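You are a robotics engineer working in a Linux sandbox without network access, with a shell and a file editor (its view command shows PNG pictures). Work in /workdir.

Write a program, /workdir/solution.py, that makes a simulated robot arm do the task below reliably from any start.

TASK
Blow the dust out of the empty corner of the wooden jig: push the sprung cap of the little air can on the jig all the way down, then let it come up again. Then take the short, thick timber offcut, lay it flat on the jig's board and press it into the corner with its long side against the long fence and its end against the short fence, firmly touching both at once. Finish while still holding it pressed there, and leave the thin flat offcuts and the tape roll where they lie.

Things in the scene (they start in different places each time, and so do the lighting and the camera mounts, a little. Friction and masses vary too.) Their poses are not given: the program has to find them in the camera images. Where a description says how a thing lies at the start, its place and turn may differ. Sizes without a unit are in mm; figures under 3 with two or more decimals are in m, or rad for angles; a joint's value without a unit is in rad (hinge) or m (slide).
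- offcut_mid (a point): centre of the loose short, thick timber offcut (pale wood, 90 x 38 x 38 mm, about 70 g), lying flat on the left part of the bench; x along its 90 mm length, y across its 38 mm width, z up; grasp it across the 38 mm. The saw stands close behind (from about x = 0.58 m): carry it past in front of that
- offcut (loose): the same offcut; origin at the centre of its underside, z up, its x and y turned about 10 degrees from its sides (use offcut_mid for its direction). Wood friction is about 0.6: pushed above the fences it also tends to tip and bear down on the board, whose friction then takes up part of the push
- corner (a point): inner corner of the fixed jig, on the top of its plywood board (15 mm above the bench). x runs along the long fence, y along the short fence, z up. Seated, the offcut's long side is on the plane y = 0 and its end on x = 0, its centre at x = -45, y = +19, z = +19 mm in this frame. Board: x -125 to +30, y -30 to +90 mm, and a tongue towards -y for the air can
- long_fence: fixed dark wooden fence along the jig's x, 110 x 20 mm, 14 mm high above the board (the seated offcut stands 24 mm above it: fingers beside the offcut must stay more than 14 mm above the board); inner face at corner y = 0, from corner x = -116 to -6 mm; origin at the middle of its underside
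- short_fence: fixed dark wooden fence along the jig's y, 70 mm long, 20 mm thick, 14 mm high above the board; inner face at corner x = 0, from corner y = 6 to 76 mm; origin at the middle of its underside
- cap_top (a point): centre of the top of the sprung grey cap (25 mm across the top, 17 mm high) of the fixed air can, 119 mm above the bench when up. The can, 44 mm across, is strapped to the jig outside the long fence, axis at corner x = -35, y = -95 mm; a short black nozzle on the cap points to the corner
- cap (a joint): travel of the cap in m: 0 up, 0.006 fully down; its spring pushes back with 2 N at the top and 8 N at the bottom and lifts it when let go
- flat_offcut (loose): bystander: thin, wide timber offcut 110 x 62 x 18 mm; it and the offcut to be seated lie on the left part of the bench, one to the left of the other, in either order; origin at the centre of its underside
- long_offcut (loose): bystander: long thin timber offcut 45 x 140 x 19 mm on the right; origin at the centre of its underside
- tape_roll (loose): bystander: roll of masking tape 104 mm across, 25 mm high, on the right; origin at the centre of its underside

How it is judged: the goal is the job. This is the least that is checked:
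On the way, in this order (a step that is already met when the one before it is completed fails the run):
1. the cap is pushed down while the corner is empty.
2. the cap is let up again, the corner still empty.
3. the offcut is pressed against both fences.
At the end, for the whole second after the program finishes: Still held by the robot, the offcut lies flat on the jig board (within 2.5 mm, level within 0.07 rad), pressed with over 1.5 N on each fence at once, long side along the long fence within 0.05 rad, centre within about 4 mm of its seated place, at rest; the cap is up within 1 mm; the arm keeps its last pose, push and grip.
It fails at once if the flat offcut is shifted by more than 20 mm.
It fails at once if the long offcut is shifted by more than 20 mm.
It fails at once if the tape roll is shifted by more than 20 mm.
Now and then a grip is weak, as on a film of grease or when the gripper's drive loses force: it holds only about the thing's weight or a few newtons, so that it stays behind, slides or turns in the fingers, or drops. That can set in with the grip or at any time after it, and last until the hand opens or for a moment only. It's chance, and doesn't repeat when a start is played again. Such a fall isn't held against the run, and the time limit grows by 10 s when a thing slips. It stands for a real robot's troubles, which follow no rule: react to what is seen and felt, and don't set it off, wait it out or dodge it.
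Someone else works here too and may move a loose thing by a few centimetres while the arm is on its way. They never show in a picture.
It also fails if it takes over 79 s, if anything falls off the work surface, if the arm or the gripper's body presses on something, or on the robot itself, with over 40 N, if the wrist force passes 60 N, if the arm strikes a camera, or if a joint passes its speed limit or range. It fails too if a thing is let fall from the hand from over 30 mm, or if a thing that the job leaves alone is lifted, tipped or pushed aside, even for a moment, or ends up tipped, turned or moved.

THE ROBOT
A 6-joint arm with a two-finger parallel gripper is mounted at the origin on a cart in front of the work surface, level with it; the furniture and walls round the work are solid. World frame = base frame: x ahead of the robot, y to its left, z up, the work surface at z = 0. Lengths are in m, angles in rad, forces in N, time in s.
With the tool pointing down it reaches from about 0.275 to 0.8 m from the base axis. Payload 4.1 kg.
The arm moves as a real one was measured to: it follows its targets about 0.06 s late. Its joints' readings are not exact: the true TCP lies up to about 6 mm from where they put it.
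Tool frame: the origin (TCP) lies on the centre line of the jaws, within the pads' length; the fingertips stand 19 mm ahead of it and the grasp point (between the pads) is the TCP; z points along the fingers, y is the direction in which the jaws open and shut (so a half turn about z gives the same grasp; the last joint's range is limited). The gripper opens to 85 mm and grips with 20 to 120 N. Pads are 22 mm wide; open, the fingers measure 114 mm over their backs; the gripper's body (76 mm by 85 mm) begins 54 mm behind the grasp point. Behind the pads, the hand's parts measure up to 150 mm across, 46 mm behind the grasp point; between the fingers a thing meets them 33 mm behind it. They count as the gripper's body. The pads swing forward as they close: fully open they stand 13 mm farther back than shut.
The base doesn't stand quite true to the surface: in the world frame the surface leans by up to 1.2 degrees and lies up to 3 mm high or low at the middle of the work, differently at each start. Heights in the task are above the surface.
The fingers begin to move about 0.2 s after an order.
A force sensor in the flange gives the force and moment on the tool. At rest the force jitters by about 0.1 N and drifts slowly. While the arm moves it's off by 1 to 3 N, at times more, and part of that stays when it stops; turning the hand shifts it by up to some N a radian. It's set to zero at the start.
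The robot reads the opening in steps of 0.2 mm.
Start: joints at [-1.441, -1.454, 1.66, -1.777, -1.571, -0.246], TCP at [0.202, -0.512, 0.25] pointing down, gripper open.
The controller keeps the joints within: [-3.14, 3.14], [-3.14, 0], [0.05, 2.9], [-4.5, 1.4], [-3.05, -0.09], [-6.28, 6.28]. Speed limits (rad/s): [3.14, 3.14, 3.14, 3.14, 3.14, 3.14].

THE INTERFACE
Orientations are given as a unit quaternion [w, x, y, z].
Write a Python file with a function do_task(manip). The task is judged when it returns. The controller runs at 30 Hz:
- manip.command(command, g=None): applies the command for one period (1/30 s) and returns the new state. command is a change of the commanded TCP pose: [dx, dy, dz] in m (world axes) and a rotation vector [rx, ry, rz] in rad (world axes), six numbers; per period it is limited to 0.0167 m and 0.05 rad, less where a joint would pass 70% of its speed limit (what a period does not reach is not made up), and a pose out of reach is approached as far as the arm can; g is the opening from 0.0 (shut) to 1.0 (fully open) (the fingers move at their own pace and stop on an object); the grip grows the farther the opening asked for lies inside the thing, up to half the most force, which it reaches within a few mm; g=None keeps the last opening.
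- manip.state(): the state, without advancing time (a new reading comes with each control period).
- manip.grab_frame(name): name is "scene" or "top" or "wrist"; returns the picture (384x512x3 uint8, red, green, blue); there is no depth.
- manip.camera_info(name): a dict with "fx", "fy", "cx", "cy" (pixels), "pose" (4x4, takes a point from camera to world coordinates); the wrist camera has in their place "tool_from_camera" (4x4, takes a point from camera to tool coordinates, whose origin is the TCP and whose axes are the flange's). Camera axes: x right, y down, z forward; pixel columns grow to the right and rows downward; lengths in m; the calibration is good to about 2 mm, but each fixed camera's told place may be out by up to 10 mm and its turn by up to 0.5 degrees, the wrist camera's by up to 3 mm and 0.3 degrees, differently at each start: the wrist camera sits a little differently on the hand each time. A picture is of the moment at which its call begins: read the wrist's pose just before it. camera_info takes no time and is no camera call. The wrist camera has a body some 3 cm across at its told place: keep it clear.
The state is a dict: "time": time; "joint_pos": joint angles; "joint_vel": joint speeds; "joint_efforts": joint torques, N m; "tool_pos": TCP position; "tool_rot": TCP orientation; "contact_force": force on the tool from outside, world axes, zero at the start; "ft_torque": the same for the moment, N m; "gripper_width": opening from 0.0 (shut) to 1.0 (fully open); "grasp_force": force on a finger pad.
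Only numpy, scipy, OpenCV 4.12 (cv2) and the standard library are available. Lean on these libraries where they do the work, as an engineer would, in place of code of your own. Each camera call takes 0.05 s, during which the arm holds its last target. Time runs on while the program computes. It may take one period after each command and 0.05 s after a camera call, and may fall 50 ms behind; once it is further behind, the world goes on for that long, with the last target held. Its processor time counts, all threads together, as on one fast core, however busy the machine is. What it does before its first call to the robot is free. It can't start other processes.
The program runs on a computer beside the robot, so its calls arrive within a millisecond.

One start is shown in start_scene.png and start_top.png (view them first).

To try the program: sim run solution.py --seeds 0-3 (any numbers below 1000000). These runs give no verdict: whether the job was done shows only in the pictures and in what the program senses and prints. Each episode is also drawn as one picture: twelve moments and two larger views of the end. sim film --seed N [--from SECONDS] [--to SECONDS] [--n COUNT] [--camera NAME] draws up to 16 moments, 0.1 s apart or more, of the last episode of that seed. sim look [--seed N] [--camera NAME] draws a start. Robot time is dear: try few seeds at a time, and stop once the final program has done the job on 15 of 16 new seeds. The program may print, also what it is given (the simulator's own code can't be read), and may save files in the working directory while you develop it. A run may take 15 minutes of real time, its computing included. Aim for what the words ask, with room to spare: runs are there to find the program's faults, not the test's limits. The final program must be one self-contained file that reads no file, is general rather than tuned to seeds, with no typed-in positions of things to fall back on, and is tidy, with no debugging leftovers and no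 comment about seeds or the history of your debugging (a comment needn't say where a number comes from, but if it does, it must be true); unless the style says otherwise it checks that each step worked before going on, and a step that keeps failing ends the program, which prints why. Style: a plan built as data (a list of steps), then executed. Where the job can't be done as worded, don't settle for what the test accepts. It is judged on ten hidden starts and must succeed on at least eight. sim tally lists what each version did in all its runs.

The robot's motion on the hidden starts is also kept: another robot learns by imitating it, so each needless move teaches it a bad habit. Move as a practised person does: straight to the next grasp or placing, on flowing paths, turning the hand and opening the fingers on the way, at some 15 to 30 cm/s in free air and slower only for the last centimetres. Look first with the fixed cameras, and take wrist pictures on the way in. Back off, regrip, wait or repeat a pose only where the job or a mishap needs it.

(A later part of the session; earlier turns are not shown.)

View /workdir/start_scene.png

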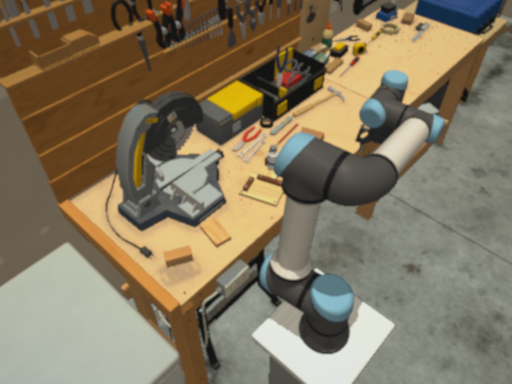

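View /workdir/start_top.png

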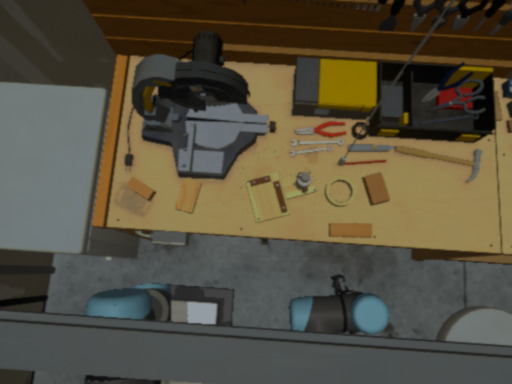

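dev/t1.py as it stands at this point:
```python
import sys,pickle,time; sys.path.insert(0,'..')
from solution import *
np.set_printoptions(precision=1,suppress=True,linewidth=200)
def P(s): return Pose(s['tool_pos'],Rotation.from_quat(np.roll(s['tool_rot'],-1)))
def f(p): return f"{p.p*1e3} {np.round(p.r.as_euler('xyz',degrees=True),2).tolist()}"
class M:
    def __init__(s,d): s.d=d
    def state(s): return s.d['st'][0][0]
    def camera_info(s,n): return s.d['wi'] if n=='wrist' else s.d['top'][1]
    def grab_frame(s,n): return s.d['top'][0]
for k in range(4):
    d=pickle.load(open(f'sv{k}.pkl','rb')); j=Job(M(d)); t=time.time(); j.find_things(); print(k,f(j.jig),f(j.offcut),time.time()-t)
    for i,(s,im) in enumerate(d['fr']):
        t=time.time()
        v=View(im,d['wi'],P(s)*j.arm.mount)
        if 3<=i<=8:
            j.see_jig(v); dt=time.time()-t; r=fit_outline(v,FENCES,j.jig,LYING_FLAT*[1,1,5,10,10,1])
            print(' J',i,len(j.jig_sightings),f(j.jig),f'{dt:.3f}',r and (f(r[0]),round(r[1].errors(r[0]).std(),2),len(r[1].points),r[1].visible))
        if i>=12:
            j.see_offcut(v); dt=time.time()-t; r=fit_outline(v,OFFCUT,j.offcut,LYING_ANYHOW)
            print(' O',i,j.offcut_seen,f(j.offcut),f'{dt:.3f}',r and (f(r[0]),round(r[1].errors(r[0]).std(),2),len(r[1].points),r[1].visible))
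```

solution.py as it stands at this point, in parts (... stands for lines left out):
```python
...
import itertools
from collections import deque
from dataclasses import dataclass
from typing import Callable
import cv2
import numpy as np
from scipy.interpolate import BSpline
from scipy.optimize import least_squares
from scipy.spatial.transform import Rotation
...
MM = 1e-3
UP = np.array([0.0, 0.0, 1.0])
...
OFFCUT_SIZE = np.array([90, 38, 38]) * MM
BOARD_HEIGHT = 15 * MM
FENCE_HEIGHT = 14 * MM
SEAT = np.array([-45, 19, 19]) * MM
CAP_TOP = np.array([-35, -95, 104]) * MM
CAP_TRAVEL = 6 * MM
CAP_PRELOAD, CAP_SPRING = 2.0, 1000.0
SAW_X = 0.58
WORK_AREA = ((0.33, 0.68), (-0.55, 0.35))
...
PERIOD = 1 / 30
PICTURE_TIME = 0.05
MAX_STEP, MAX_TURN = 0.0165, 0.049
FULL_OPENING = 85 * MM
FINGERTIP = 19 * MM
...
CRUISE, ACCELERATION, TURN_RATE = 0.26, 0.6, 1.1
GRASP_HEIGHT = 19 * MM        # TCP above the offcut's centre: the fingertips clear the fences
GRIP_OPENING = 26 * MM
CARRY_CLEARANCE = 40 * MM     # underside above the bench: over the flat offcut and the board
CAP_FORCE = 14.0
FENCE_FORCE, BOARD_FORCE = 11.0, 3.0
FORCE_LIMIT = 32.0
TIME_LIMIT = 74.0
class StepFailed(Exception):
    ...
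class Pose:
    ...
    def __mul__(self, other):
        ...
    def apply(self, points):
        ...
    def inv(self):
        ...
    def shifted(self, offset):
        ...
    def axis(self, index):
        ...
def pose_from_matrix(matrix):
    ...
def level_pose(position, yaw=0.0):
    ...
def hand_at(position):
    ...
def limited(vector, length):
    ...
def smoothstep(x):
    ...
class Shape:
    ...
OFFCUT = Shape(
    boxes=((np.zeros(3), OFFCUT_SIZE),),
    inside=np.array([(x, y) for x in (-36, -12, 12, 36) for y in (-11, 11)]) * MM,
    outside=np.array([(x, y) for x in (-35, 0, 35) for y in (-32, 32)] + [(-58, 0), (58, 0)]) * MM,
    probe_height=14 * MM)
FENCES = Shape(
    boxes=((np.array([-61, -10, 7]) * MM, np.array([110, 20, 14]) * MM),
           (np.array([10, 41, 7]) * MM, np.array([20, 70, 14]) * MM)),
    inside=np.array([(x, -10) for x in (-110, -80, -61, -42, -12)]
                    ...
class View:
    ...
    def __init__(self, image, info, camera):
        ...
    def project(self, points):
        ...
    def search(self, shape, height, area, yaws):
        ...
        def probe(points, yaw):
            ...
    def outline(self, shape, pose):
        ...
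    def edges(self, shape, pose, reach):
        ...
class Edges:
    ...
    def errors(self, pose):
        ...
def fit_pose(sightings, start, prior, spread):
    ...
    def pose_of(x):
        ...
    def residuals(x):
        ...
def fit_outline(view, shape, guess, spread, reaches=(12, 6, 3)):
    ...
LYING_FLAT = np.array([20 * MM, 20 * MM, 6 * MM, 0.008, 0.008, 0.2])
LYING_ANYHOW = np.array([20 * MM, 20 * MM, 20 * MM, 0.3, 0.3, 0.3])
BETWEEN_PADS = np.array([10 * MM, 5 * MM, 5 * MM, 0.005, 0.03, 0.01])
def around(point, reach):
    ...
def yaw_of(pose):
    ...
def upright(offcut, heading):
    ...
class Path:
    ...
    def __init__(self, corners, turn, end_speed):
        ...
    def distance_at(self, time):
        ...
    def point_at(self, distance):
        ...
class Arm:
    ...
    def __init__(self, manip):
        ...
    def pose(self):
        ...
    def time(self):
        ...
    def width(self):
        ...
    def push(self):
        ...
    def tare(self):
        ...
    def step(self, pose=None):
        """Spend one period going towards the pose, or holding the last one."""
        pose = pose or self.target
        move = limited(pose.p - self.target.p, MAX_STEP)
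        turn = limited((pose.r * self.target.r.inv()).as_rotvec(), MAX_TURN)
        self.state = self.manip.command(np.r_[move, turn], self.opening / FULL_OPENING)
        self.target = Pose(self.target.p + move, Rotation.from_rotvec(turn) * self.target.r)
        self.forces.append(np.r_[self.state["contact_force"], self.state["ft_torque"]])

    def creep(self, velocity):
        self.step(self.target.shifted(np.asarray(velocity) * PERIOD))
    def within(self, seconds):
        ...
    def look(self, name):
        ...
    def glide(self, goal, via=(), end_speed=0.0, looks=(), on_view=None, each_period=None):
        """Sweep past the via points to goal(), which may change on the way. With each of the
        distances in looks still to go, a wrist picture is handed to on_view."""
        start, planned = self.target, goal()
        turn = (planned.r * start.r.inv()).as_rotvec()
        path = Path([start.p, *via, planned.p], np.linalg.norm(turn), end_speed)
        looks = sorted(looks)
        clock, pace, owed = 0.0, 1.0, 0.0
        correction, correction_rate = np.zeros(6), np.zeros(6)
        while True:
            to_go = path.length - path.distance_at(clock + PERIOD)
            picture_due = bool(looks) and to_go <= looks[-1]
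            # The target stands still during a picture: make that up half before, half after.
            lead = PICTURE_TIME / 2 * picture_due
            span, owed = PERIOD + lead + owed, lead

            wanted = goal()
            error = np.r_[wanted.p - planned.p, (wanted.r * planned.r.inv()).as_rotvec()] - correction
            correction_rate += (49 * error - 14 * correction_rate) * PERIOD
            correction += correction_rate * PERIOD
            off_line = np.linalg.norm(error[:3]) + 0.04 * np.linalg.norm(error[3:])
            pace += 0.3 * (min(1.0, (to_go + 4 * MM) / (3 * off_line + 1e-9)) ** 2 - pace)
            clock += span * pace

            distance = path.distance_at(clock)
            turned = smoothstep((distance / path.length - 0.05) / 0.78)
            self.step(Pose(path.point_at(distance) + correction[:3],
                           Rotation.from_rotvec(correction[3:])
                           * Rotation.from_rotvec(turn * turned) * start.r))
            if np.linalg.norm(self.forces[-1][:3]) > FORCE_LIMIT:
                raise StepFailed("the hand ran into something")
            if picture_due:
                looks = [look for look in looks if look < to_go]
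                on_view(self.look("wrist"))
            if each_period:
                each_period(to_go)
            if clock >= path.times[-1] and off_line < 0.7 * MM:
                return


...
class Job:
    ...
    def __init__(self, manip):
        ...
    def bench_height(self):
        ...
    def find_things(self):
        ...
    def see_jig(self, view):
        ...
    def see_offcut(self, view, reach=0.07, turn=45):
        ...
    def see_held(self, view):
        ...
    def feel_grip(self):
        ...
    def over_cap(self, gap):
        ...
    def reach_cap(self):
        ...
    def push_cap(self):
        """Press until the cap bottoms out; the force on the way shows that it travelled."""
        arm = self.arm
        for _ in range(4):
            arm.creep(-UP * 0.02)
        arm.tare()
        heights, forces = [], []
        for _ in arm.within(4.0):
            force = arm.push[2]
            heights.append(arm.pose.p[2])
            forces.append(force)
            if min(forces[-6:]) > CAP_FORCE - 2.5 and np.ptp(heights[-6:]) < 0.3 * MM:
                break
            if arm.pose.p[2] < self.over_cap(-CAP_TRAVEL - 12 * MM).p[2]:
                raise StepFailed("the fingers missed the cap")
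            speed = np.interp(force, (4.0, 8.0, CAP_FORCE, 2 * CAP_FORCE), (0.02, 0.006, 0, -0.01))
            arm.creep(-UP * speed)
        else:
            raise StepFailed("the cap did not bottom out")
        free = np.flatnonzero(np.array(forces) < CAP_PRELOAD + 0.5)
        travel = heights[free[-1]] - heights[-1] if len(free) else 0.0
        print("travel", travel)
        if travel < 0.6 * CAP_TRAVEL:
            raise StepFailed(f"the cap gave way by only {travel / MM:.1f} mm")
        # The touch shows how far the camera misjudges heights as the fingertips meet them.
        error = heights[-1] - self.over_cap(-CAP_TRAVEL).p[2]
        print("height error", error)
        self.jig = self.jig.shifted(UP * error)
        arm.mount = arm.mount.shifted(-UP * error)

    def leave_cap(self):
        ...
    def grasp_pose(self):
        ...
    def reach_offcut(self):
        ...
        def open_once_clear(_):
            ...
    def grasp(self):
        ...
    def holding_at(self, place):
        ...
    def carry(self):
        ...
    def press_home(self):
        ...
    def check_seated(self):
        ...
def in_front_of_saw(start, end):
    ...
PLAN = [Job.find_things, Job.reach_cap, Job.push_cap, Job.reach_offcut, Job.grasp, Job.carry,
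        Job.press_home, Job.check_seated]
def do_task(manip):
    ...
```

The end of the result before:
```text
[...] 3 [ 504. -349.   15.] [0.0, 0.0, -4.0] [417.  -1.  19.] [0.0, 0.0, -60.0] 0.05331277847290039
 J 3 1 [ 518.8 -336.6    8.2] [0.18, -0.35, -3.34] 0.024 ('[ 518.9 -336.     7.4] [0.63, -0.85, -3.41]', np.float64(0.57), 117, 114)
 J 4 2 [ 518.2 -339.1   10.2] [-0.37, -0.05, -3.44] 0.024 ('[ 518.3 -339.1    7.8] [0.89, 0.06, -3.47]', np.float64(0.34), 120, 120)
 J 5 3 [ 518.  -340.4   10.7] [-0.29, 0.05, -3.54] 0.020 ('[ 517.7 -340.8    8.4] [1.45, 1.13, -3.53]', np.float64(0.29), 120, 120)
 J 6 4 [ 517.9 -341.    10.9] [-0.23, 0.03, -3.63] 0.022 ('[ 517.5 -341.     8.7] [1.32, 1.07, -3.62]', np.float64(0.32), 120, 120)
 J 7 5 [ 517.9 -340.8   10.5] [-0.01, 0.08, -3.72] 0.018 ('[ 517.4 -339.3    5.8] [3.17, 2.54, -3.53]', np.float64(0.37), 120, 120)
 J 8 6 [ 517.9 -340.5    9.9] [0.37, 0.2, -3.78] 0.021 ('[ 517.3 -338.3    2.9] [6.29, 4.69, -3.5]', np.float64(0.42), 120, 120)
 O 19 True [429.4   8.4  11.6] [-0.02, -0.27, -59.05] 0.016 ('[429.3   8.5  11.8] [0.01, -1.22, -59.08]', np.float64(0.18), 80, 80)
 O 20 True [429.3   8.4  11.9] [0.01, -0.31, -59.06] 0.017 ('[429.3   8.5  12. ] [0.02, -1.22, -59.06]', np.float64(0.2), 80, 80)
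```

```bash
cd /workdir; cat > dev/mk.sh <<'E'
#!/bin/bash
# builds dev/w.py = solution + logging wrapper (+ optional fault hook file)
cd /workdir; cat solution.py dev/wrap.py $1 > dev/w.py
E
chmod +x dev/mk.sh; cat > dev/wrap.py <<'E'

import pickle, os, time as _t
_do=do_task
HOOK=None
class _W:
    def __init__(s,m): s.m=m; s.log=dict(st=[],fr=[],info={n:m.camera_info(n) for n in('top','scene','wrist')}); s.last=m.state()
    def state(s): return s.m.state()
    def camera_info(s,n): return s.m.camera_info(n)
    def grab_frame(s,n):
        im=s.m.grab_frame(n); s.log['fr'].append((n,s.last,im)); return im
    def command(s,c,g=None):
        if HOOK: c,g=HOOK(s,c,g)
        s.last=s.m.command(c,g); s.log['st'].append((s.last,np.array(c),g)); return s.last
def do_task(m):
    w=_W(m)
    try: _do(w)
    finally:
        s0=w.last
        for i in range(30): s=m.command(np.zeros(6))
        print('after 1s: dF',np.round(s['contact_force']-s0['contact_force'],1))
        w.log['fr'].append(('wrist',s,m.grab_frame('wrist')))
        n=f"/workdir/dev/logs/{int(_t.time()*100)%10**7}.pkl"; pickle.dump(w.log,open(n,'wb')); print(n)
E
mkdir -p dev/logs; sed -i 's/LYING_FLAT = .*/LYING_FLAT = np.array([20 * MM, 20 * MM, 6 * MM, 0.004, 0.004, 0.2])/' solution.py; dev/mk.sh; sim run dev/w.py --seeds 0
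```

```text
seed 0: stopped at 3.45 s: the force at the wrist passed 60 N (3.45 s)
  peaks (forces smoothed over 0.04 s; joint_speed as a share of its limit): {'wrist_N': 61.47, 'joint_speed': 0.23}
  printed:
    find_things 0.0
    reach_cap 2.4
seed 0 drawn, picture: /workdir/pics/film_17_0.png
1 run
```

```bash
cd /workdir; ls dev/logs; sim film --seed 0 --from 2.0 --to 3.5 --n 8 --camera wrist
```

View /workdir/pics/film_17_0.png

```text
picture: /workdir/pics/part_0_0.png
```

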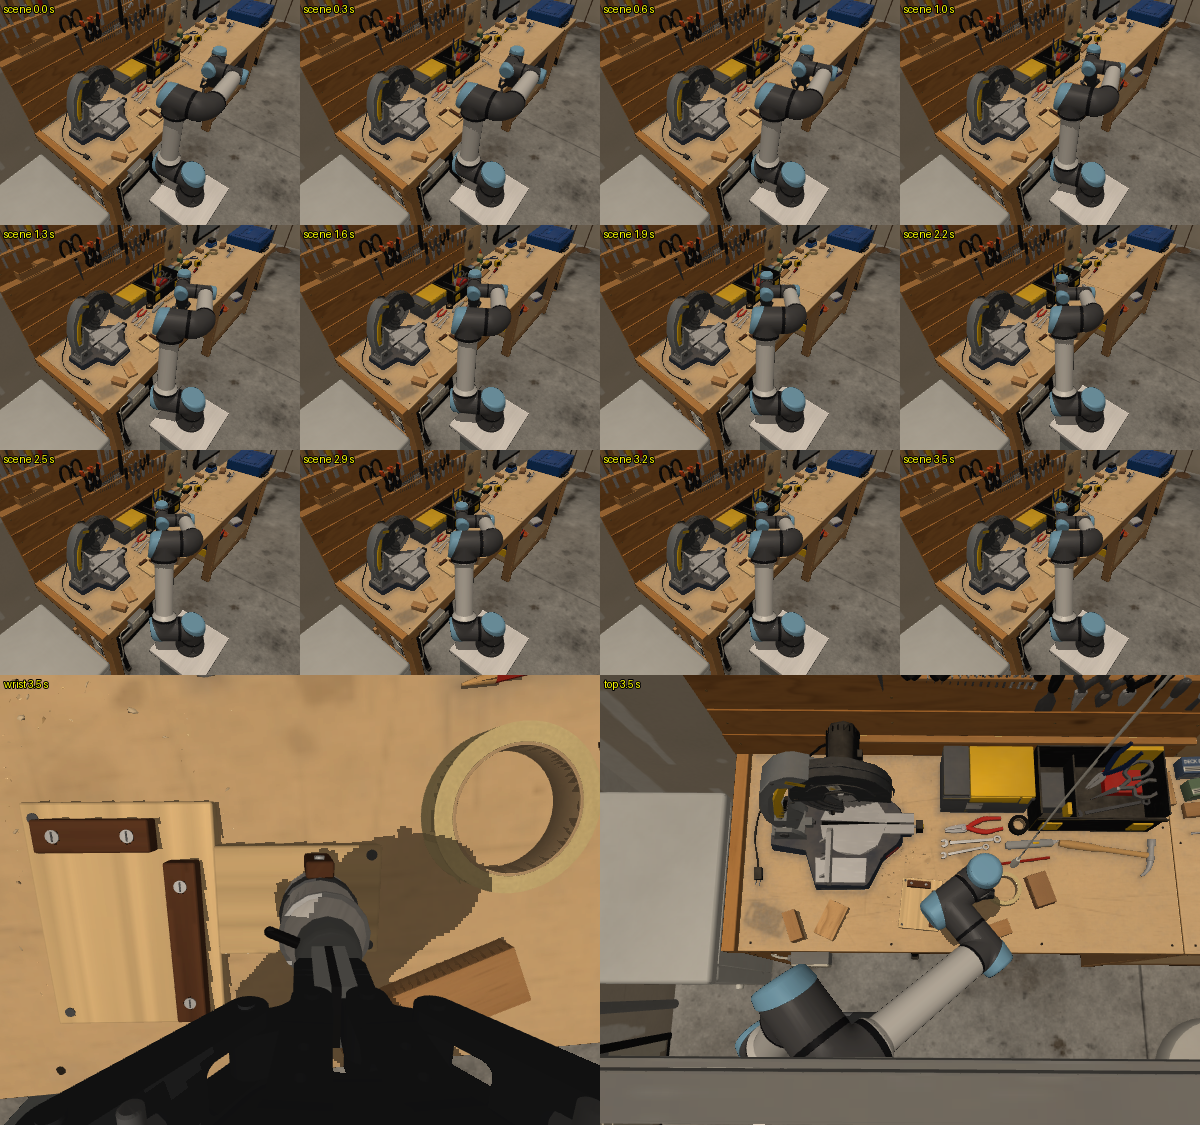

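```bash
cd /workdir; python3 - <<'E'
s=open('solution.py').read()
s=s.replace("force = arm.push[2]","force = -arm.push[2]; print(f'{arm.time:.2f} {arm.pose.p[2]*1e3:.2f} {arm.target.p[2]*1e3:.2f} {force:.1f}')")
s=s.replace('''            if np.linalg.norm(self.forces[-1][:3]) > FORCE_LIMIT:
                raise StepFailed("the hand ran into something")
''','')
s=s.replace('''self.state["ft_torque"]])
''','''self.state["ft_torque"]])
        if np.linalg.norm(self.forces[-1][:3]) > FORCE_LIMIT and move @ self.forces[-1][:3] < 0:
            raise StepFailed("the hand ran into something")
''')
open('solution.py','w').write(s)
s=open('dev/wrap.py').read()
s=s.replace('''        s0=w.last
''','''        s0=w.last
        n=f"/workdir/dev/logs/{int(_t.time()*100)%10**7}.pkl"; pickle.dump(w.log,open(n,'wb'))
''').replace('''n=f"/workdir/dev/logs/{int(_t.time()*100)%10**7}.pkl"; pickle.dump(w.log,open(n,'wb')); print(n)''','''pickle.dump(w.log,open(n,'wb')); print(n)''').replace("        n=f\"/workdir/dev/logs/{int(_t.time()*100)%10**7}.pkl\"; pickle.dump(w.log,open(n,'wb'))\n","").replace("        s0=w.last\n","        s0=w.last; n=f'/workdir/dev/logs/{int(_t.time()*100)%10**7}.pkl'\n").replace("        for i in range(30): s=m.command(np.zeros(6))\n","        try:\n            for i in range(30): s=m.command(np.zeros(6))\n        except BaseException: pickle.dump(w.log,open(n,'wb')); raise\n")
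open('dev/wrap.py','w').write(s)
E
dev/mk.sh; sim run dev/w.py --seeds 0
```

```text
seed 0: stopped at 14.68 s: the program stopped with an error, or used up its computing time (14.68 s)
  peaks (forces smoothed over 0.04 s; joint_speed as a share of its limit): {'wrist_N': 14.68, 'joint_speed': 0.25}
  printed:
    Traceback (most recent call last):
      File "/workdir/dev/w.py", line 642, in do_task
        try: _do(w)
             ~~~^^^
      File "/workdir/dev/w.py", line 625, in do_task
        step(job)
        ~~~~^^^^^
      File "/workdir/dev/w.py", line 607, in check_seated
        self.see_held(arm.look("wrist"))
        ~~~~~~~~~~~~~^^^^^^^^^^^^^^^^^^^
      File "/workdir/dev/w.py", line 469, in see_held
        raise StepFailed("the offcut is out of place in the fingers")
    program.StepFailed: the offcut is out of place in the fingers
    find_things 0.0
    reach_cap 2.4
    2.53 146.83 145.88 0.5
    2.57 146.18 145.21 0.5
    2.60 145.52 144.55 0.3
    2.63 144.85 143.88 0.4
    2.67 144.17 143.21 0.2
    2.70 143.51 142.55 -0.0
    2.73 142.86 141.88 -0.2
    2.77 142.18 141.21 -0.1
    2.80 141.53 140.55 0.0
    2.83 140.83 139.88 0.4
    2.87 140.19 139.21 0.4
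    2.90 139.55 138.55 2.7
    2.93 138.95 137.88 3.2
    2.97 138.37 137.21 4.2
    3.00 137.76 136.57 4.4
    3.03 137.17 135.95 4.9
    3.07 136.59 135.39 5.4
    3.10 136.03 134.89 6.0
    3.13 135.53 134.45 6.1
    3.17 135.10 134.04 6.4
    3.20 134.72 133.65 7.3
    3.23 134.35 133.37 7.3
    3.27 134.07 133.09 8.2
    3.30 133.81 132.90 11.6
    3.33 133.79 132.82 13.0
    3.37 133.77 132.79 13.3
    3.40 133.77 132.77 13.1
    3.43 133.75 132.74 13.1
    3.47 133.76 132.71 13.1
    travel 0.006430233553038928
    height error -0.0009613746482286523
    push_cap 3.47
    reach_offcut 6.65
    grasped [ 0.6  1.4 19.6] [-3.14008228  0.00932784 -0.00465652]
    grasp 7.25
    held [ 0.   0.  -0.1] [ 0.002 -0.003  0.001]
    carry 9.58
    9.75 [ 0.1 -0.1 -0. ] [-6.02 -5.98 -4.16] [0.01 0.   0.01] 61
    9.78 [ 0.1  0.1 -0.2] [-6.01 -6.02 -3.67] [ 0.03  0.02 -0.01] 61
    9.82 [-0.2  0.3 -0.1] [-6.02 -5.99 -3.28] [ 0.03  0.02 -0.  ] 61
    9.85 [-0.2  0.3  0.4] [-6.04 -6.01 -2.89] [0.01 0.02 0.  ] 61
    9.88 [0. 0. 0.] [-6.03 -6.02 -2.55] [ 0.02  0.01 -0.01] 61
    9.92 [0.  0.3 0.3] [-6.03 -6.   -2.24] [ 0.01 -0.   -0.01] 61
    9.95 [0.  0.2 0.4] [-6.02 -5.98 -1.95] [ 0.02  0.01 -0.01] 61
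    9.98 [0.2 0.2 0.1] [-6.02 -6.   -1.6 ] [0.   0.02 0.  ] 61
    10.02 [0.5 0.2 0.1] [-6.03 -6.01 -1.26] [0.02 0.03 0.01] 61
    10.05 [ 0.3  0.4 -0. ] [-6.   -6.   -0.95] [0.01 0.03 0.01] 61
    10.08 [-0.   0.6  0.1] [-6.02 -6.03 -0.59] [-0.   -0.01  0.  ] 61
    10.12 [-0.4  0.4  0.1] [-6.01 -6.02 -0.27] [ 0.03  0.01 -0.02] 61
    10.15 [-0.2  0.7  0. ] [-6.03 -6.02  0.08] [ 0.03  0.02 -0.01] 61
    10.18 [-0.1  0.5 -0. ] [-5.99 -6.    0.4 ] [0.01 0.   0.  ] 61
    10.22 [0.2 0.3 0. ] [-6.02 -6.01  0.73] [ 0.03  0.01 -0.01] 61
    10.25 [1.5 0.5 4.5] [-6.   -5.97  1.02] [0.15 0.17 0.03] 61
    10.28 [1.6 1.  7.8] [-5.89 -5.87  1.14] [0.35 0.25 0.05] 62
    10.32 [1.3 0.6 6.2] [-5.76 -5.76  1.11] [0.3  0.16 0.01] 62
    10.35 [1.  0.7 5. ] [-5.62 -5.65  1.07] [0.26 0.12 0.03] 61
    10.38 [1.1 0.8 4.5] [-5.52 -5.53  1.07] [0.27 0.09 0.04] 61
    10.42 [1.  0.9 4.5] [-5.39 -5.4   1.04] [0.21 0.08 0.04] 61
    10.45 [0.9 1.1 3.9] [-5.27 -5.28  1.03] [0.24 0.09 0.04] 61
    10.48 [0.7 1.  3.9] [-5.14 -5.14  1.03] [0.23 0.1  0.04] 61
    10.52 [0.9 1.  3.7] [-5.   -5.03  1.03] [0.2  0.11 0.03] 61
    10.55 [0.8 1.  3.8] [-4.87 -4.86  1.02] [0.2  0.08 0.02] 61
    10.58 [0.9 0.8 3.7] [-4.75 -4.77  1.02] [0.19 0.08 0.02] 61
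    10.62 [0.8 0.8 3.7] [-4.6 -4.6  1. ] [0.2  0.09 0.02] 61
    10.65 [0.6 0.8 3.7] [-4.5  -4.47  1.  ] [0.18 0.08 0.03] 61
    10.68 [0.5 0.9 3.6] [-4.34 -4.34  0.98] [0.17 0.08 0.01] 61
    10.72 [0.8 0.8 3.8] [-4.23 -4.25  1.02] [0.2  0.08 0.02] 61
    10.75 [1.1 0.8 3.5] [-4.08 -4.1   1.01] [0.19 0.09 0.02] 61
    10.78 [1.  0.6 3.4] [-3.93 -3.97  0.98] [0.18 0.11 0.02] 61
    10.82 [0.9 0.7 3.2] [-3.81 -3.8   0.99] [0.17 0.09 0.01] 61
    10.85 [0.9 0.8 3.1] [-3.68 -3.66  0.97] [0.19 0.08 0.01] 61
    10.88 [0.9 0.9 3.5] [-3.55 -3.54  0.99] [0.17 0.07 0.  ] 61
    10.92 [0.7 0.9 3.1] [-3.42 -3.41  0.99] [0.18 0.08 0.02] 61
    10.95 [0.7 0.9 3. ] [-3.29 -3.29  1.  ] [0.18 0.08 0.02] 61
    10.98 [0.6 0.9 2.9] [-3.14 -3.14  0.99] [0.17 0.1  0.01] 61
    11.02 [0.7 0.8 2.8] [-3.   -3.    0.99] [0.18 0.09 0.03] 61
    11.05 [0.6 1.  2.9] [-2.86 -2.87  0.97] [0.15 0.07 0.01] 61
    11.08 [0.8 0.6 2.6] [-2.72 -2.72  0.97] [0.17 0.07 0.03] 61
    11.12 [1.2 0.6 2.7] [-2.61 -2.62  1.01] [0.16 0.08 0.01] 61
    11.15 [1.1 0.8 2.6] [-2.45 -2.44  0.98] [0.17 0.08 0.  ] 61
    11.18 [1.  0.9 2.6] [-2.33 -2.32  0.98] [0.18 0.1  0.02] 61
    11.22 [1.3 1.  2.3] [-2.19 -2.19  1.  ] [0.17 0.09 0.03] 61
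    11.25 [1.  0.8 2.8] [-2.07 -2.06  1.01] [0.16 0.08 0.03] 61
    11.28 [1.2 0.7 2.8] [-1.94 -1.91  1.01] [0.16 0.1  0.03] 61
    11.32 [1.3 0.6 2.8] [-1.79 -1.77  1.02] [0.18 0.1  0.02] 61
    11.35 [1.3 0.8 2.9] [-1.65 -1.64  1.  ] [0.19 0.09 0.03] 61
    11.38 [1.4 0.7 2.9] [-1.55 -1.48  1.03] [0.17 0.09 0.02] 61
    11.42 [1.2 0.5 2.8] [-1.38 -1.35  1.  ] [0.19 0.09 0.04] 61
    11.45 [1.2 0.9 2.8] [-1.27 -1.22  1.02] [0.18 0.08 0.03] 61
    11.48 [1.1 0.9 2.6] [-1.13 -1.1   1.01] [0.18 0.09 0.01] 61
    11.52 [1.1 0.9 2.9] [-1.   -0.96  1.01] [0.18 0.11 0.02] 61
    11.55 [0.9 1.1 3.1] [-0.87 -0.82  1.01] [0.18 0.09 0.02] 61
    11.58 [1.  0.9 2.9] [-0.75 -0.7   1.04] [0.19 0.1  0.02] 61
    11.62 [1.2 0.9 3. ] [-0.6  -0.56  1.01] [0.19 0.08 0.03] 61
    11.65 [1.  1.1 3.4] [-0.47 -0.44  1.02] [0.18 0.09 0.02] 61
    11.68 [0.9 0.9 3.4] [-0.33 -0.31  1.02] [0.17 0.09 0.01] 61
    11.72 [0.9 0.8 3.1] [-0.2  -0.16  1.02] [0.18 0.09 0.02] 61
    11.75 [0.7 0.6 3.1] [-0.09 -0.04  1.03] [0.17 0.09 0.02] 61
    11.78 [0.5 0.8 3. ] [0.05 0.1  1.02] [0.18 0.07 0.03] 61
    11.82 [0.8 0.7 2.8] [0.2  0.24 1.02] [0.2  0.07 0.02] 61
    11.85 [0.9 0.7 3. ] [0.34 0.39 1.02] [0.18 0.09 0.03] 61
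    11.88 [0.9 0.7 2.8] [0.45 0.53 1.03] [0.19 0.07 0.03] 61
    11.92 [0.4 0.9 3. ] [0.6  0.67 1.01] [0.18 0.06 0.01] 61
    11.95 [0.3 0.8 2.7] [0.75 0.8  1.  ] [0.19 0.07 0.01] 61
    11.98 [0.5 0.9 3. ] [0.88 0.93 1.03] [0.18 0.07 0.02] 61
    12.02 [0.6 0.7 2.7] [1.01 1.06 1.05] [0.18 0.08 0.03] 61
    12.05 [0.9 0.8 2.7] [1.15 1.21 1.02] [0.18 0.08 0.03] 61
    12.08 [0.7 0.8 3. ] [1.29 1.36 1.01] [0.19 0.09 0.01] 61
    12.12 [0.5 0.9 3. ] [1.44 1.47 1.03] [0.18 0.08 0.02] 61
    12.15 [0.5 0.8 3. ] [1.59 1.61 1.02] [0.18 0.07 0.01] 61
    12.18 [1.  1.1 3.3] [1.7  1.73 1.05] [0.24 0.18 0.05] 61
    12.22 [4.2 2.5 5.2] [1.75 1.85 1.04] [0.68 0.89 0.12] 61
    12.25 [5.7 3.4 6.6] [1.8  1.92 1.06] [0.94 1.28 0.17] 62
    12.28 [6.9 3.8 7. ] [1.82 2.01 1.07] [1.15 1.54 0.22] 62
    12.32 [7.3 4.3 6.9] [1.85 2.08 1.02] [1.23 1.67 0.23] 62
    12.35 [7.6 4.5 6.8] [1.86 2.1  1.03] [1.27 1.76 0.24] 62
    12.38 [8.  4.7 6.7] [1.87 2.21 0.97] [1.29 1.82 0.23] 62
    12.42 [8.4 4.5 6.2] [1.89 2.24 0.99] [1.28 1.87 0.22] 62
    12.45 [8.4 4.4 6.3] [1.9  2.35 0.93] [1.29 1.91 0.24] 62
    12.48 [8.3 4.5 6.1] [1.89 2.42 0.95] [1.28 1.94 0.24] 62
    12.52 [8.3 4.6 5.6] [1.94 2.49 0.91] [1.3  1.98 0.24] 61
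    12.55 [8.5 4.5 5.9] [1.92 2.57 0.88] [1.3  2.05 0.25] 61
    12.58 [8.7 4.6 5.6] [1.96 2.65 0.85] [1.3  2.12 0.24] 61
    12.62 [8.8 4.6 5.6] [1.95 2.73 0.87] [1.3  2.15 0.24] 61
    12.65 [9.2 5.4 5.8] [1.95 2.8  0.85] [1.52 2.23 0.25] 61
    12.68 [9.5 5.9 5.9] [1.97 2.84 0.85] [1.67 2.32 0.27] 61
    12.72 [9.9 6.5 5.8] [1.97 2.83 0.87] [1.8  2.33 0.27] 62
    12.75 [10.   6.7  6. ] [1.98 2.83 0.86] [1.89 2.38 0.25] 61
    12.78 [9.9 7.1 5.8] [1.99 2.88 0.82] [1.97 2.35 0.25] 61
    12.82 [9.9 7.3 5.4] [2.   2.91 0.79] [2.05 2.37 0.26] 61
    12.85 [10.   7.6  5.4] [2.   2.89 0.8 ] [2.13 2.35 0.26] 61
    12.88 [9.9 7.9 5.5] [1.98 2.93 0.8 ] [2.18 2.4  0.27] 61
    12.92 [10.1  8.   5.2] [1.99 2.94 0.8 ] [2.24 2.41 0.26] 61
    12.95 [10.2  8.2  5.1] [2.01 2.95 0.79] [2.29 2.39 0.28] 61
    12.98 [10.1  8.5  5.3] [2.02 2.94 0.76] [2.34 2.43 0.27] 61
    13.02 [9.9 8.7 5. ] [2.02 2.99 0.74] [2.41 2.4  0.28] 61
    13.05 [10.1  8.7  4.9] [2.   2.96 0.77] [2.44 2.43 0.27] 61
    13.08 [10.1  9.   4.9] [2.02 2.97 0.74] [2.49 2.46 0.26] 61
    13.12 [10.1  9.   4.7] [2.02 2.98 0.73] [2.51 2.44 0.27] 61
    13.15 [10.1  9.1  4.7] [2.04 2.97 0.72] [2.56 2.48 0.29] 61
    13.18 [10.3  9.4  4.6] [2.05 2.99 0.71] [2.6  2.48 0.26] 61
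    13.22 [10.4  9.4  4.6] [2.03 3.   0.7 ] [2.62 2.52 0.27] 61
    13.25 [10.4  9.5  4.6] [2.04 3.01 0.69] [2.66 2.5  0.27] 61
    13.28 [10.4  9.4  4.4] [2.06 3.02 0.69] [2.69 2.51 0.3 ] 61
    13.32 [10.2  9.5  4.3] [2.05 3.02 0.68] [2.69 2.51 0.29] 61
    13.35 [10.4  9.8  4.4] [2.06 3.02 0.67] [2.73 2.51 0.27] 61
    13.38 [10.4  9.9  4. ] [2.05 3.02 0.69] [2.75 2.52 0.28] 61
    13.42 [10.6 10.   4.1] [2.06 3.   0.69] [2.78 2.53 0.3 ] 61
    13.45 [10.7 10.1  4.1] [2.07 3.04 0.65] [2.81 2.54 0.29] 61
    13.48 [10.7 10.2  4. ] [2.05 3.03 0.67] [2.81 2.55 0.29] 61
    13.52 [10.5 10.3  4.1] [2.06 3.03 0.67] [2.83 2.52 0.28] 61
    13.55 [10.6 10.2  3.8] [2.06 3.06 0.62] [2.84 2.53 0.27] 61
    press_home 13.58
    after 1s: dF [-0.1 -0.3 -0.1]
    /workdir/dev/logs/1496738.pkl
seed 0 drawn, picture: /workdir/pics/film_18_0.png
1 run
```

View /workdir/pics/film_18_0.png

```bash
cd /workdir/dev; cat > fr.py <<'E'
import sys,pickle,cv2,numpy as np
d=pickle.load(open(sys.argv[1],'rb')); F=[f for f in d['fr']]
if len(sys.argv)>2: F=[F[i] for i in eval(sys.argv[2])]
ims=[cv2.putText(f[2][:,:,::-1].copy(),f"{f[1]['time']:.2f}",(5,20),0,.7,(0,255,0),2) for f in F]
while len(ims)%4: ims.append(ims[0]*0)
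cv2.imwrite('a.png',np.vstack([np.hstack(ims[i:i+4]) for i in range(0,len(ims),4)]))
E
python3 fr.py logs/1496738.pkl; python3 - <<'E'
import pickle,numpy as np
d=pickle.load(open('logs/1496738.pkl','rb'));S=d['st']
print(' '.join(f"{b[0]['time']:.2f}:{np.linalg.norm(b[0]['tool_pos']-a[0]['tool_pos'])/(b[0]['time']-a[0]['time'])*100:.0f}" for a,b in zip(S,S[1:]) if b[0]['time']<9.8))
E
```

View /workdir/dev/a.png

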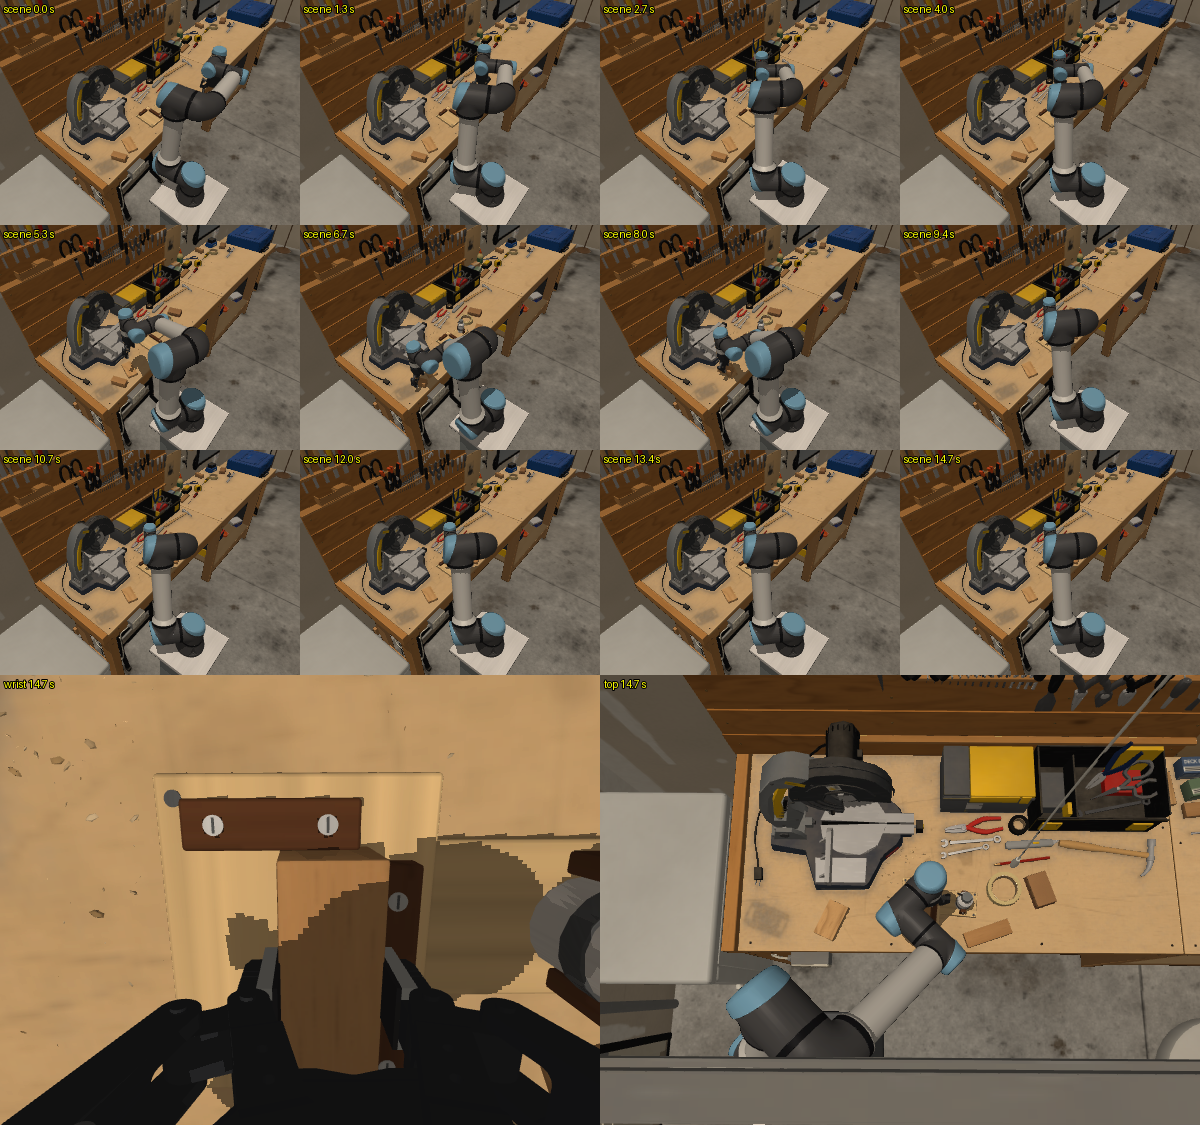

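```text
0.12:2 0.15:3 0.18:3 0.22:6 0.25:8 0.28:10 0.32:12 0.35:14 0.38:16 0.42:18 0.45:19 0.48:19 0.52:19 0.55:19 0.58:19 0.62:19 0.65:19 0.68:19 0.72:19 0.75:19 0.78:19 0.82:18 0.85:19 0.88:19 0.92:19 0.95:19 0.98:19 1.02:18 1.05:19 1.08:19 1.12:19 1.15:19 1.18:19 1.22:19 1.25:19 1.28:19 1.32:19 1.35:18 1.38:19 1.42:19 1.45:19 1.48:19 1.52:18 1.55:20 1.63:17 1.67:18 1.70:21 1.73:20 1.77:19 1.80:19 1.83:20 1.92:17 1.95:16 1.98:18 2.02:16 2.05:15 2.13:11 2.17:9 2.20:10 2.23:9 2.27:7 2.30:6 2.33:5 2.37:4 2.40:3 2.43:2 2.47:1 2.50:2 2.53:2 2.57:2 2.60:2 2.63:2 2.67:2 2.70:2 2.73:2 2.77:2 2.80:2 2.83:2 2.87:2 2.90:2 2.93:2 2.97:2 3.00:2 3.03:2 3.07:2 3.10:2 3.13:2 3.17:1 3.20:1 3.23:1 3.27:1 3.30:1 3.33:0 3.37:0 3.40:0 3.43:0 3.47:0 3.50:0 3.53:1 3.57:1 3.60:4 3.63:6 3.67:8 3.70:10 3.73:11 3.77:13 3.80:13 3.83:13 3.87:14 3.90:15 3.93:16 3.97:18 4.00:20 4.03:22 4.07:24 4.10:25 4.13:26 4.17:26 4.20:26 4.23:26 4.27:26 4.30:26 4.33:26 4.37:26 4.40:26 4.43:26 4.47:26 4.50:26 4.53:26 4.57:26 4.60:26 4.63:26 4.67:26 4.70:26 4.73:26 4.77:26 4.80:26 4.83:26 4.87:26 4.90:26 4.93:26 4.97:26 5.00:26 5.03:26 5.07:26 5.10:26 5.13:26 5.17:26 5.20:26 5.23:26 5.27:26 5.30:26 5.33:26 5.37:26 5.40:26 5.43:25 5.47:24 5.50:25 5.58:19 5.62:20 5.65:22 5.68:20 5.72:19 5.75:18 5.78:18 5.82:19 5.90:18 5.93:20 5.97:25 6.00:22 6.03:21 6.12:17 6.15:15 6.18:17 6.22:15 6.25:14 6.28:12 6.32:11 6.35:10 6.38:9 6.42:8 6.45:7 6.48:6 6.52:5 6.55:3 6.58:3 6.62:2 6.65:2 6.68:2 6.72:1 6.75:0 6.78:0 6.82:0 6.85:0 6.88:0 6.92:0 6.95:0 6.98:0 7.02:0 7.05:0 7.08:0 7.12:0 7.15:0 7.18:0 7.22:1 7.25:0 7.33:0 7.37:1 7.40:2 7.43:4 7.47:6 7.50:8 7.53:10 7.57:12 7.60:13 7.63:14 7.67:13 7.70:13 7.73:13 7.77:14 7.80:16 7.83:18 7.87:20 7.90:22 7.93:24 7.97:25 8.00:26 8.03:26 8.07:26 8.10:26 8.13:26 8.17:26 8.20:26 8.23:26 8.27:26 8.30:26 8.33:26 8.37:26 8.40:26 8.43:26 8.47:26 8.50:26 8.53:26 8.57:26 8.60:26 8.63:26 8.67:26 8.70:26 8.73:26 8.77:26 8.80:26 8.83:25 8.87:24 8.90:23 8.93:22 8.97:21 9.00:20 9.03:19 9.07:18 9.10:17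 9.13:16 9.17:15 9.20:14 9.23:13 9.27:13 9.35:10 9.38:9 9.42:9 9.45:7 9.48:6 9.52:5 9.55:4 9.58:3 9.62:2 9.65:1 9.68:1 9.72:1 9.75:1 9.78:1
```

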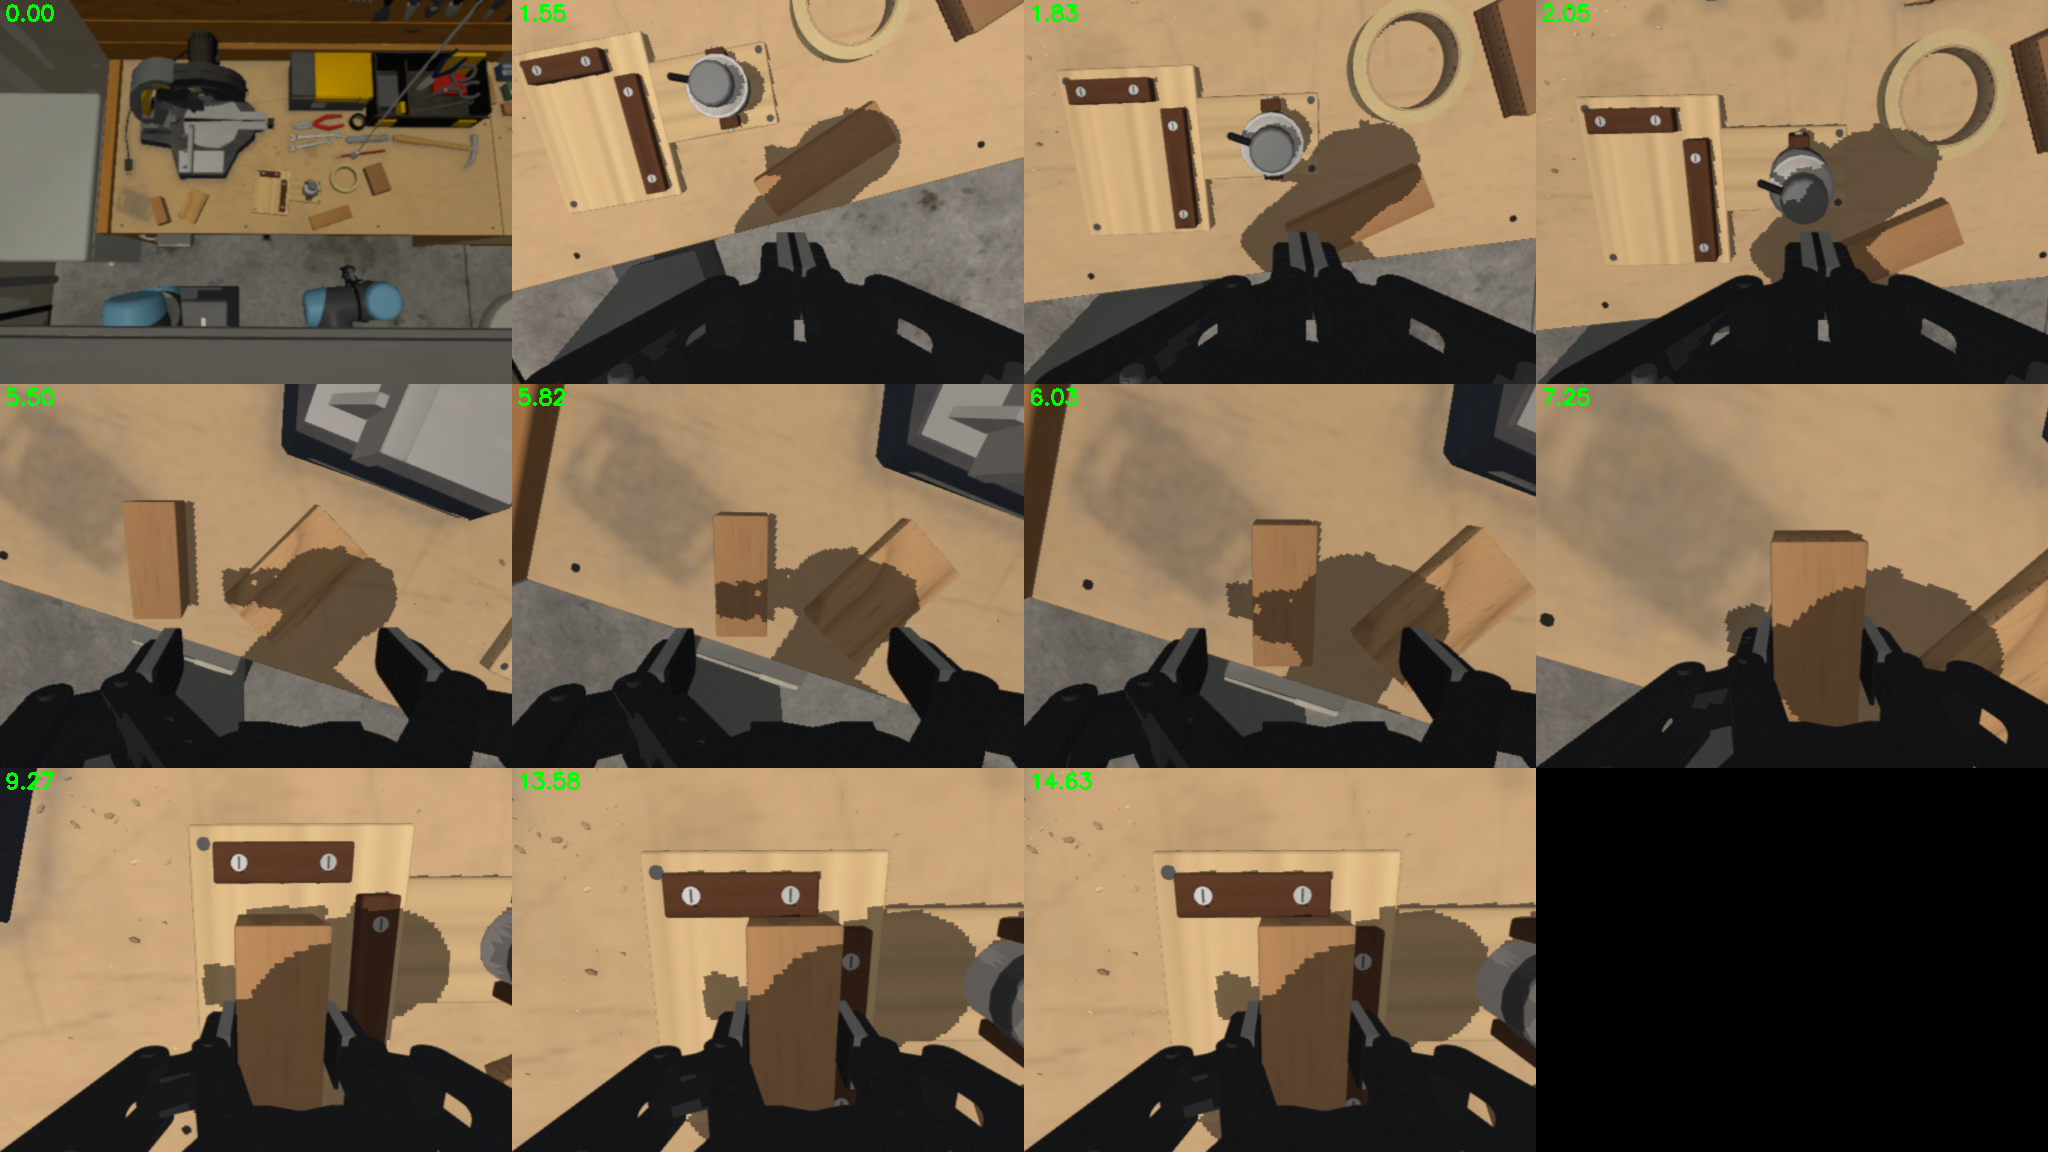

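```bash
cd /workdir/dev; cat > t3.py <<'E'
exec(open('t1.py').read().split('for k in range(4)')[0])
def tone(v,sh,p):
    px=v.project(p.apply(np.c_[sh.inside,np.full(len(sh.inside),sh.probe_height)])).round().astype(int)
    return np.round(cv2.blur(v.redness,(3,3))[px[:,1],px[:,0]],2).tolist()
for k in range(4):
    d=pickle.load(open(f'sv{k}.pkl','rb')); j=Job(M(d)); j.find_things()
    for i in (5,6,15,20):
        s,im=d['fr'][i]; v=View(im,d['wi'],P(s)*j.arm.mount)
        if i<10: j.see_jig(v); print(k,'J',[round(x,2) for x in tone(v,FENCES,j.jig)])
        else: j.see_offcut(v); print(k,'O',[round(x,2) for x in tone(v,OFFCUT,j.offcut)],np.median(v.redness[:220]))
E
python3 t3.py
```

```text
0 J [0.46, 0.47, 0.46, 0.46, 0.45, 0.48, 0.48, 0.29]
0 J [0.46, 0.46, 0.46, 0.46, 0.45, 0.47, 0.48, 0.36]
0 O [0.33, 0.33, 0.33, 0.33, 0.33, 0.34, 0.33, 0.33] 0.04922676
0 O [0.34, 0.34, 0.33, 0.33, 0.33, 0.34, 0.33, 0.34] 0.07447624
1 J [0.43, 0.44, 0.44, 0.46, 0.48, 0.49, 0.52, 0.36]
1 J [0.43, 0.44, 0.45, 0.46, 0.47, 0.49, 0.51, 0.4]
1 O [0.32, 0.32, 0.31, 0.32, 0.3, 0.31, 0.31, 0.32] 0.078858376
1 O [0.32, 0.32, 0.31, 0.32, 0.31, 0.32, 0.3, 0.32] 0.08836889
2 J [0.48, 0.49, 0.49, 0.49, 0.5, 0.49, 0.5, 0.33]
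2 J [0.49, 0.49, 0.49, 0.5, 0.51, 0.49, 0.49, 0.38]
2 O [0.32, 0.32, 0.32, 0.32, 0.32, 0.32, 0.31, 0.32] 0.19671011
2 O [0.32, 0.32, 0.32, 0.32, 0.32, 0.32, 0.31, 0.3] 0.20012617
3 J [0.47, 0.48, 0.46, 0.47, 0.47, 0.46, 0.46, 0.32]
3 J [0.46, 0.47, 0.47, 0.46, 0.48, 0.47, 0.47, 0.37]
3 O [0.33, 0.33, 0.33, 0.33, 0.32, 0.33, 0.33, 0.33] 0.21243572
3 O [0.33, 0.33, 0.33, 0.34, 0.32, 0.33, 0.33, 0.33] 0.21825361
```

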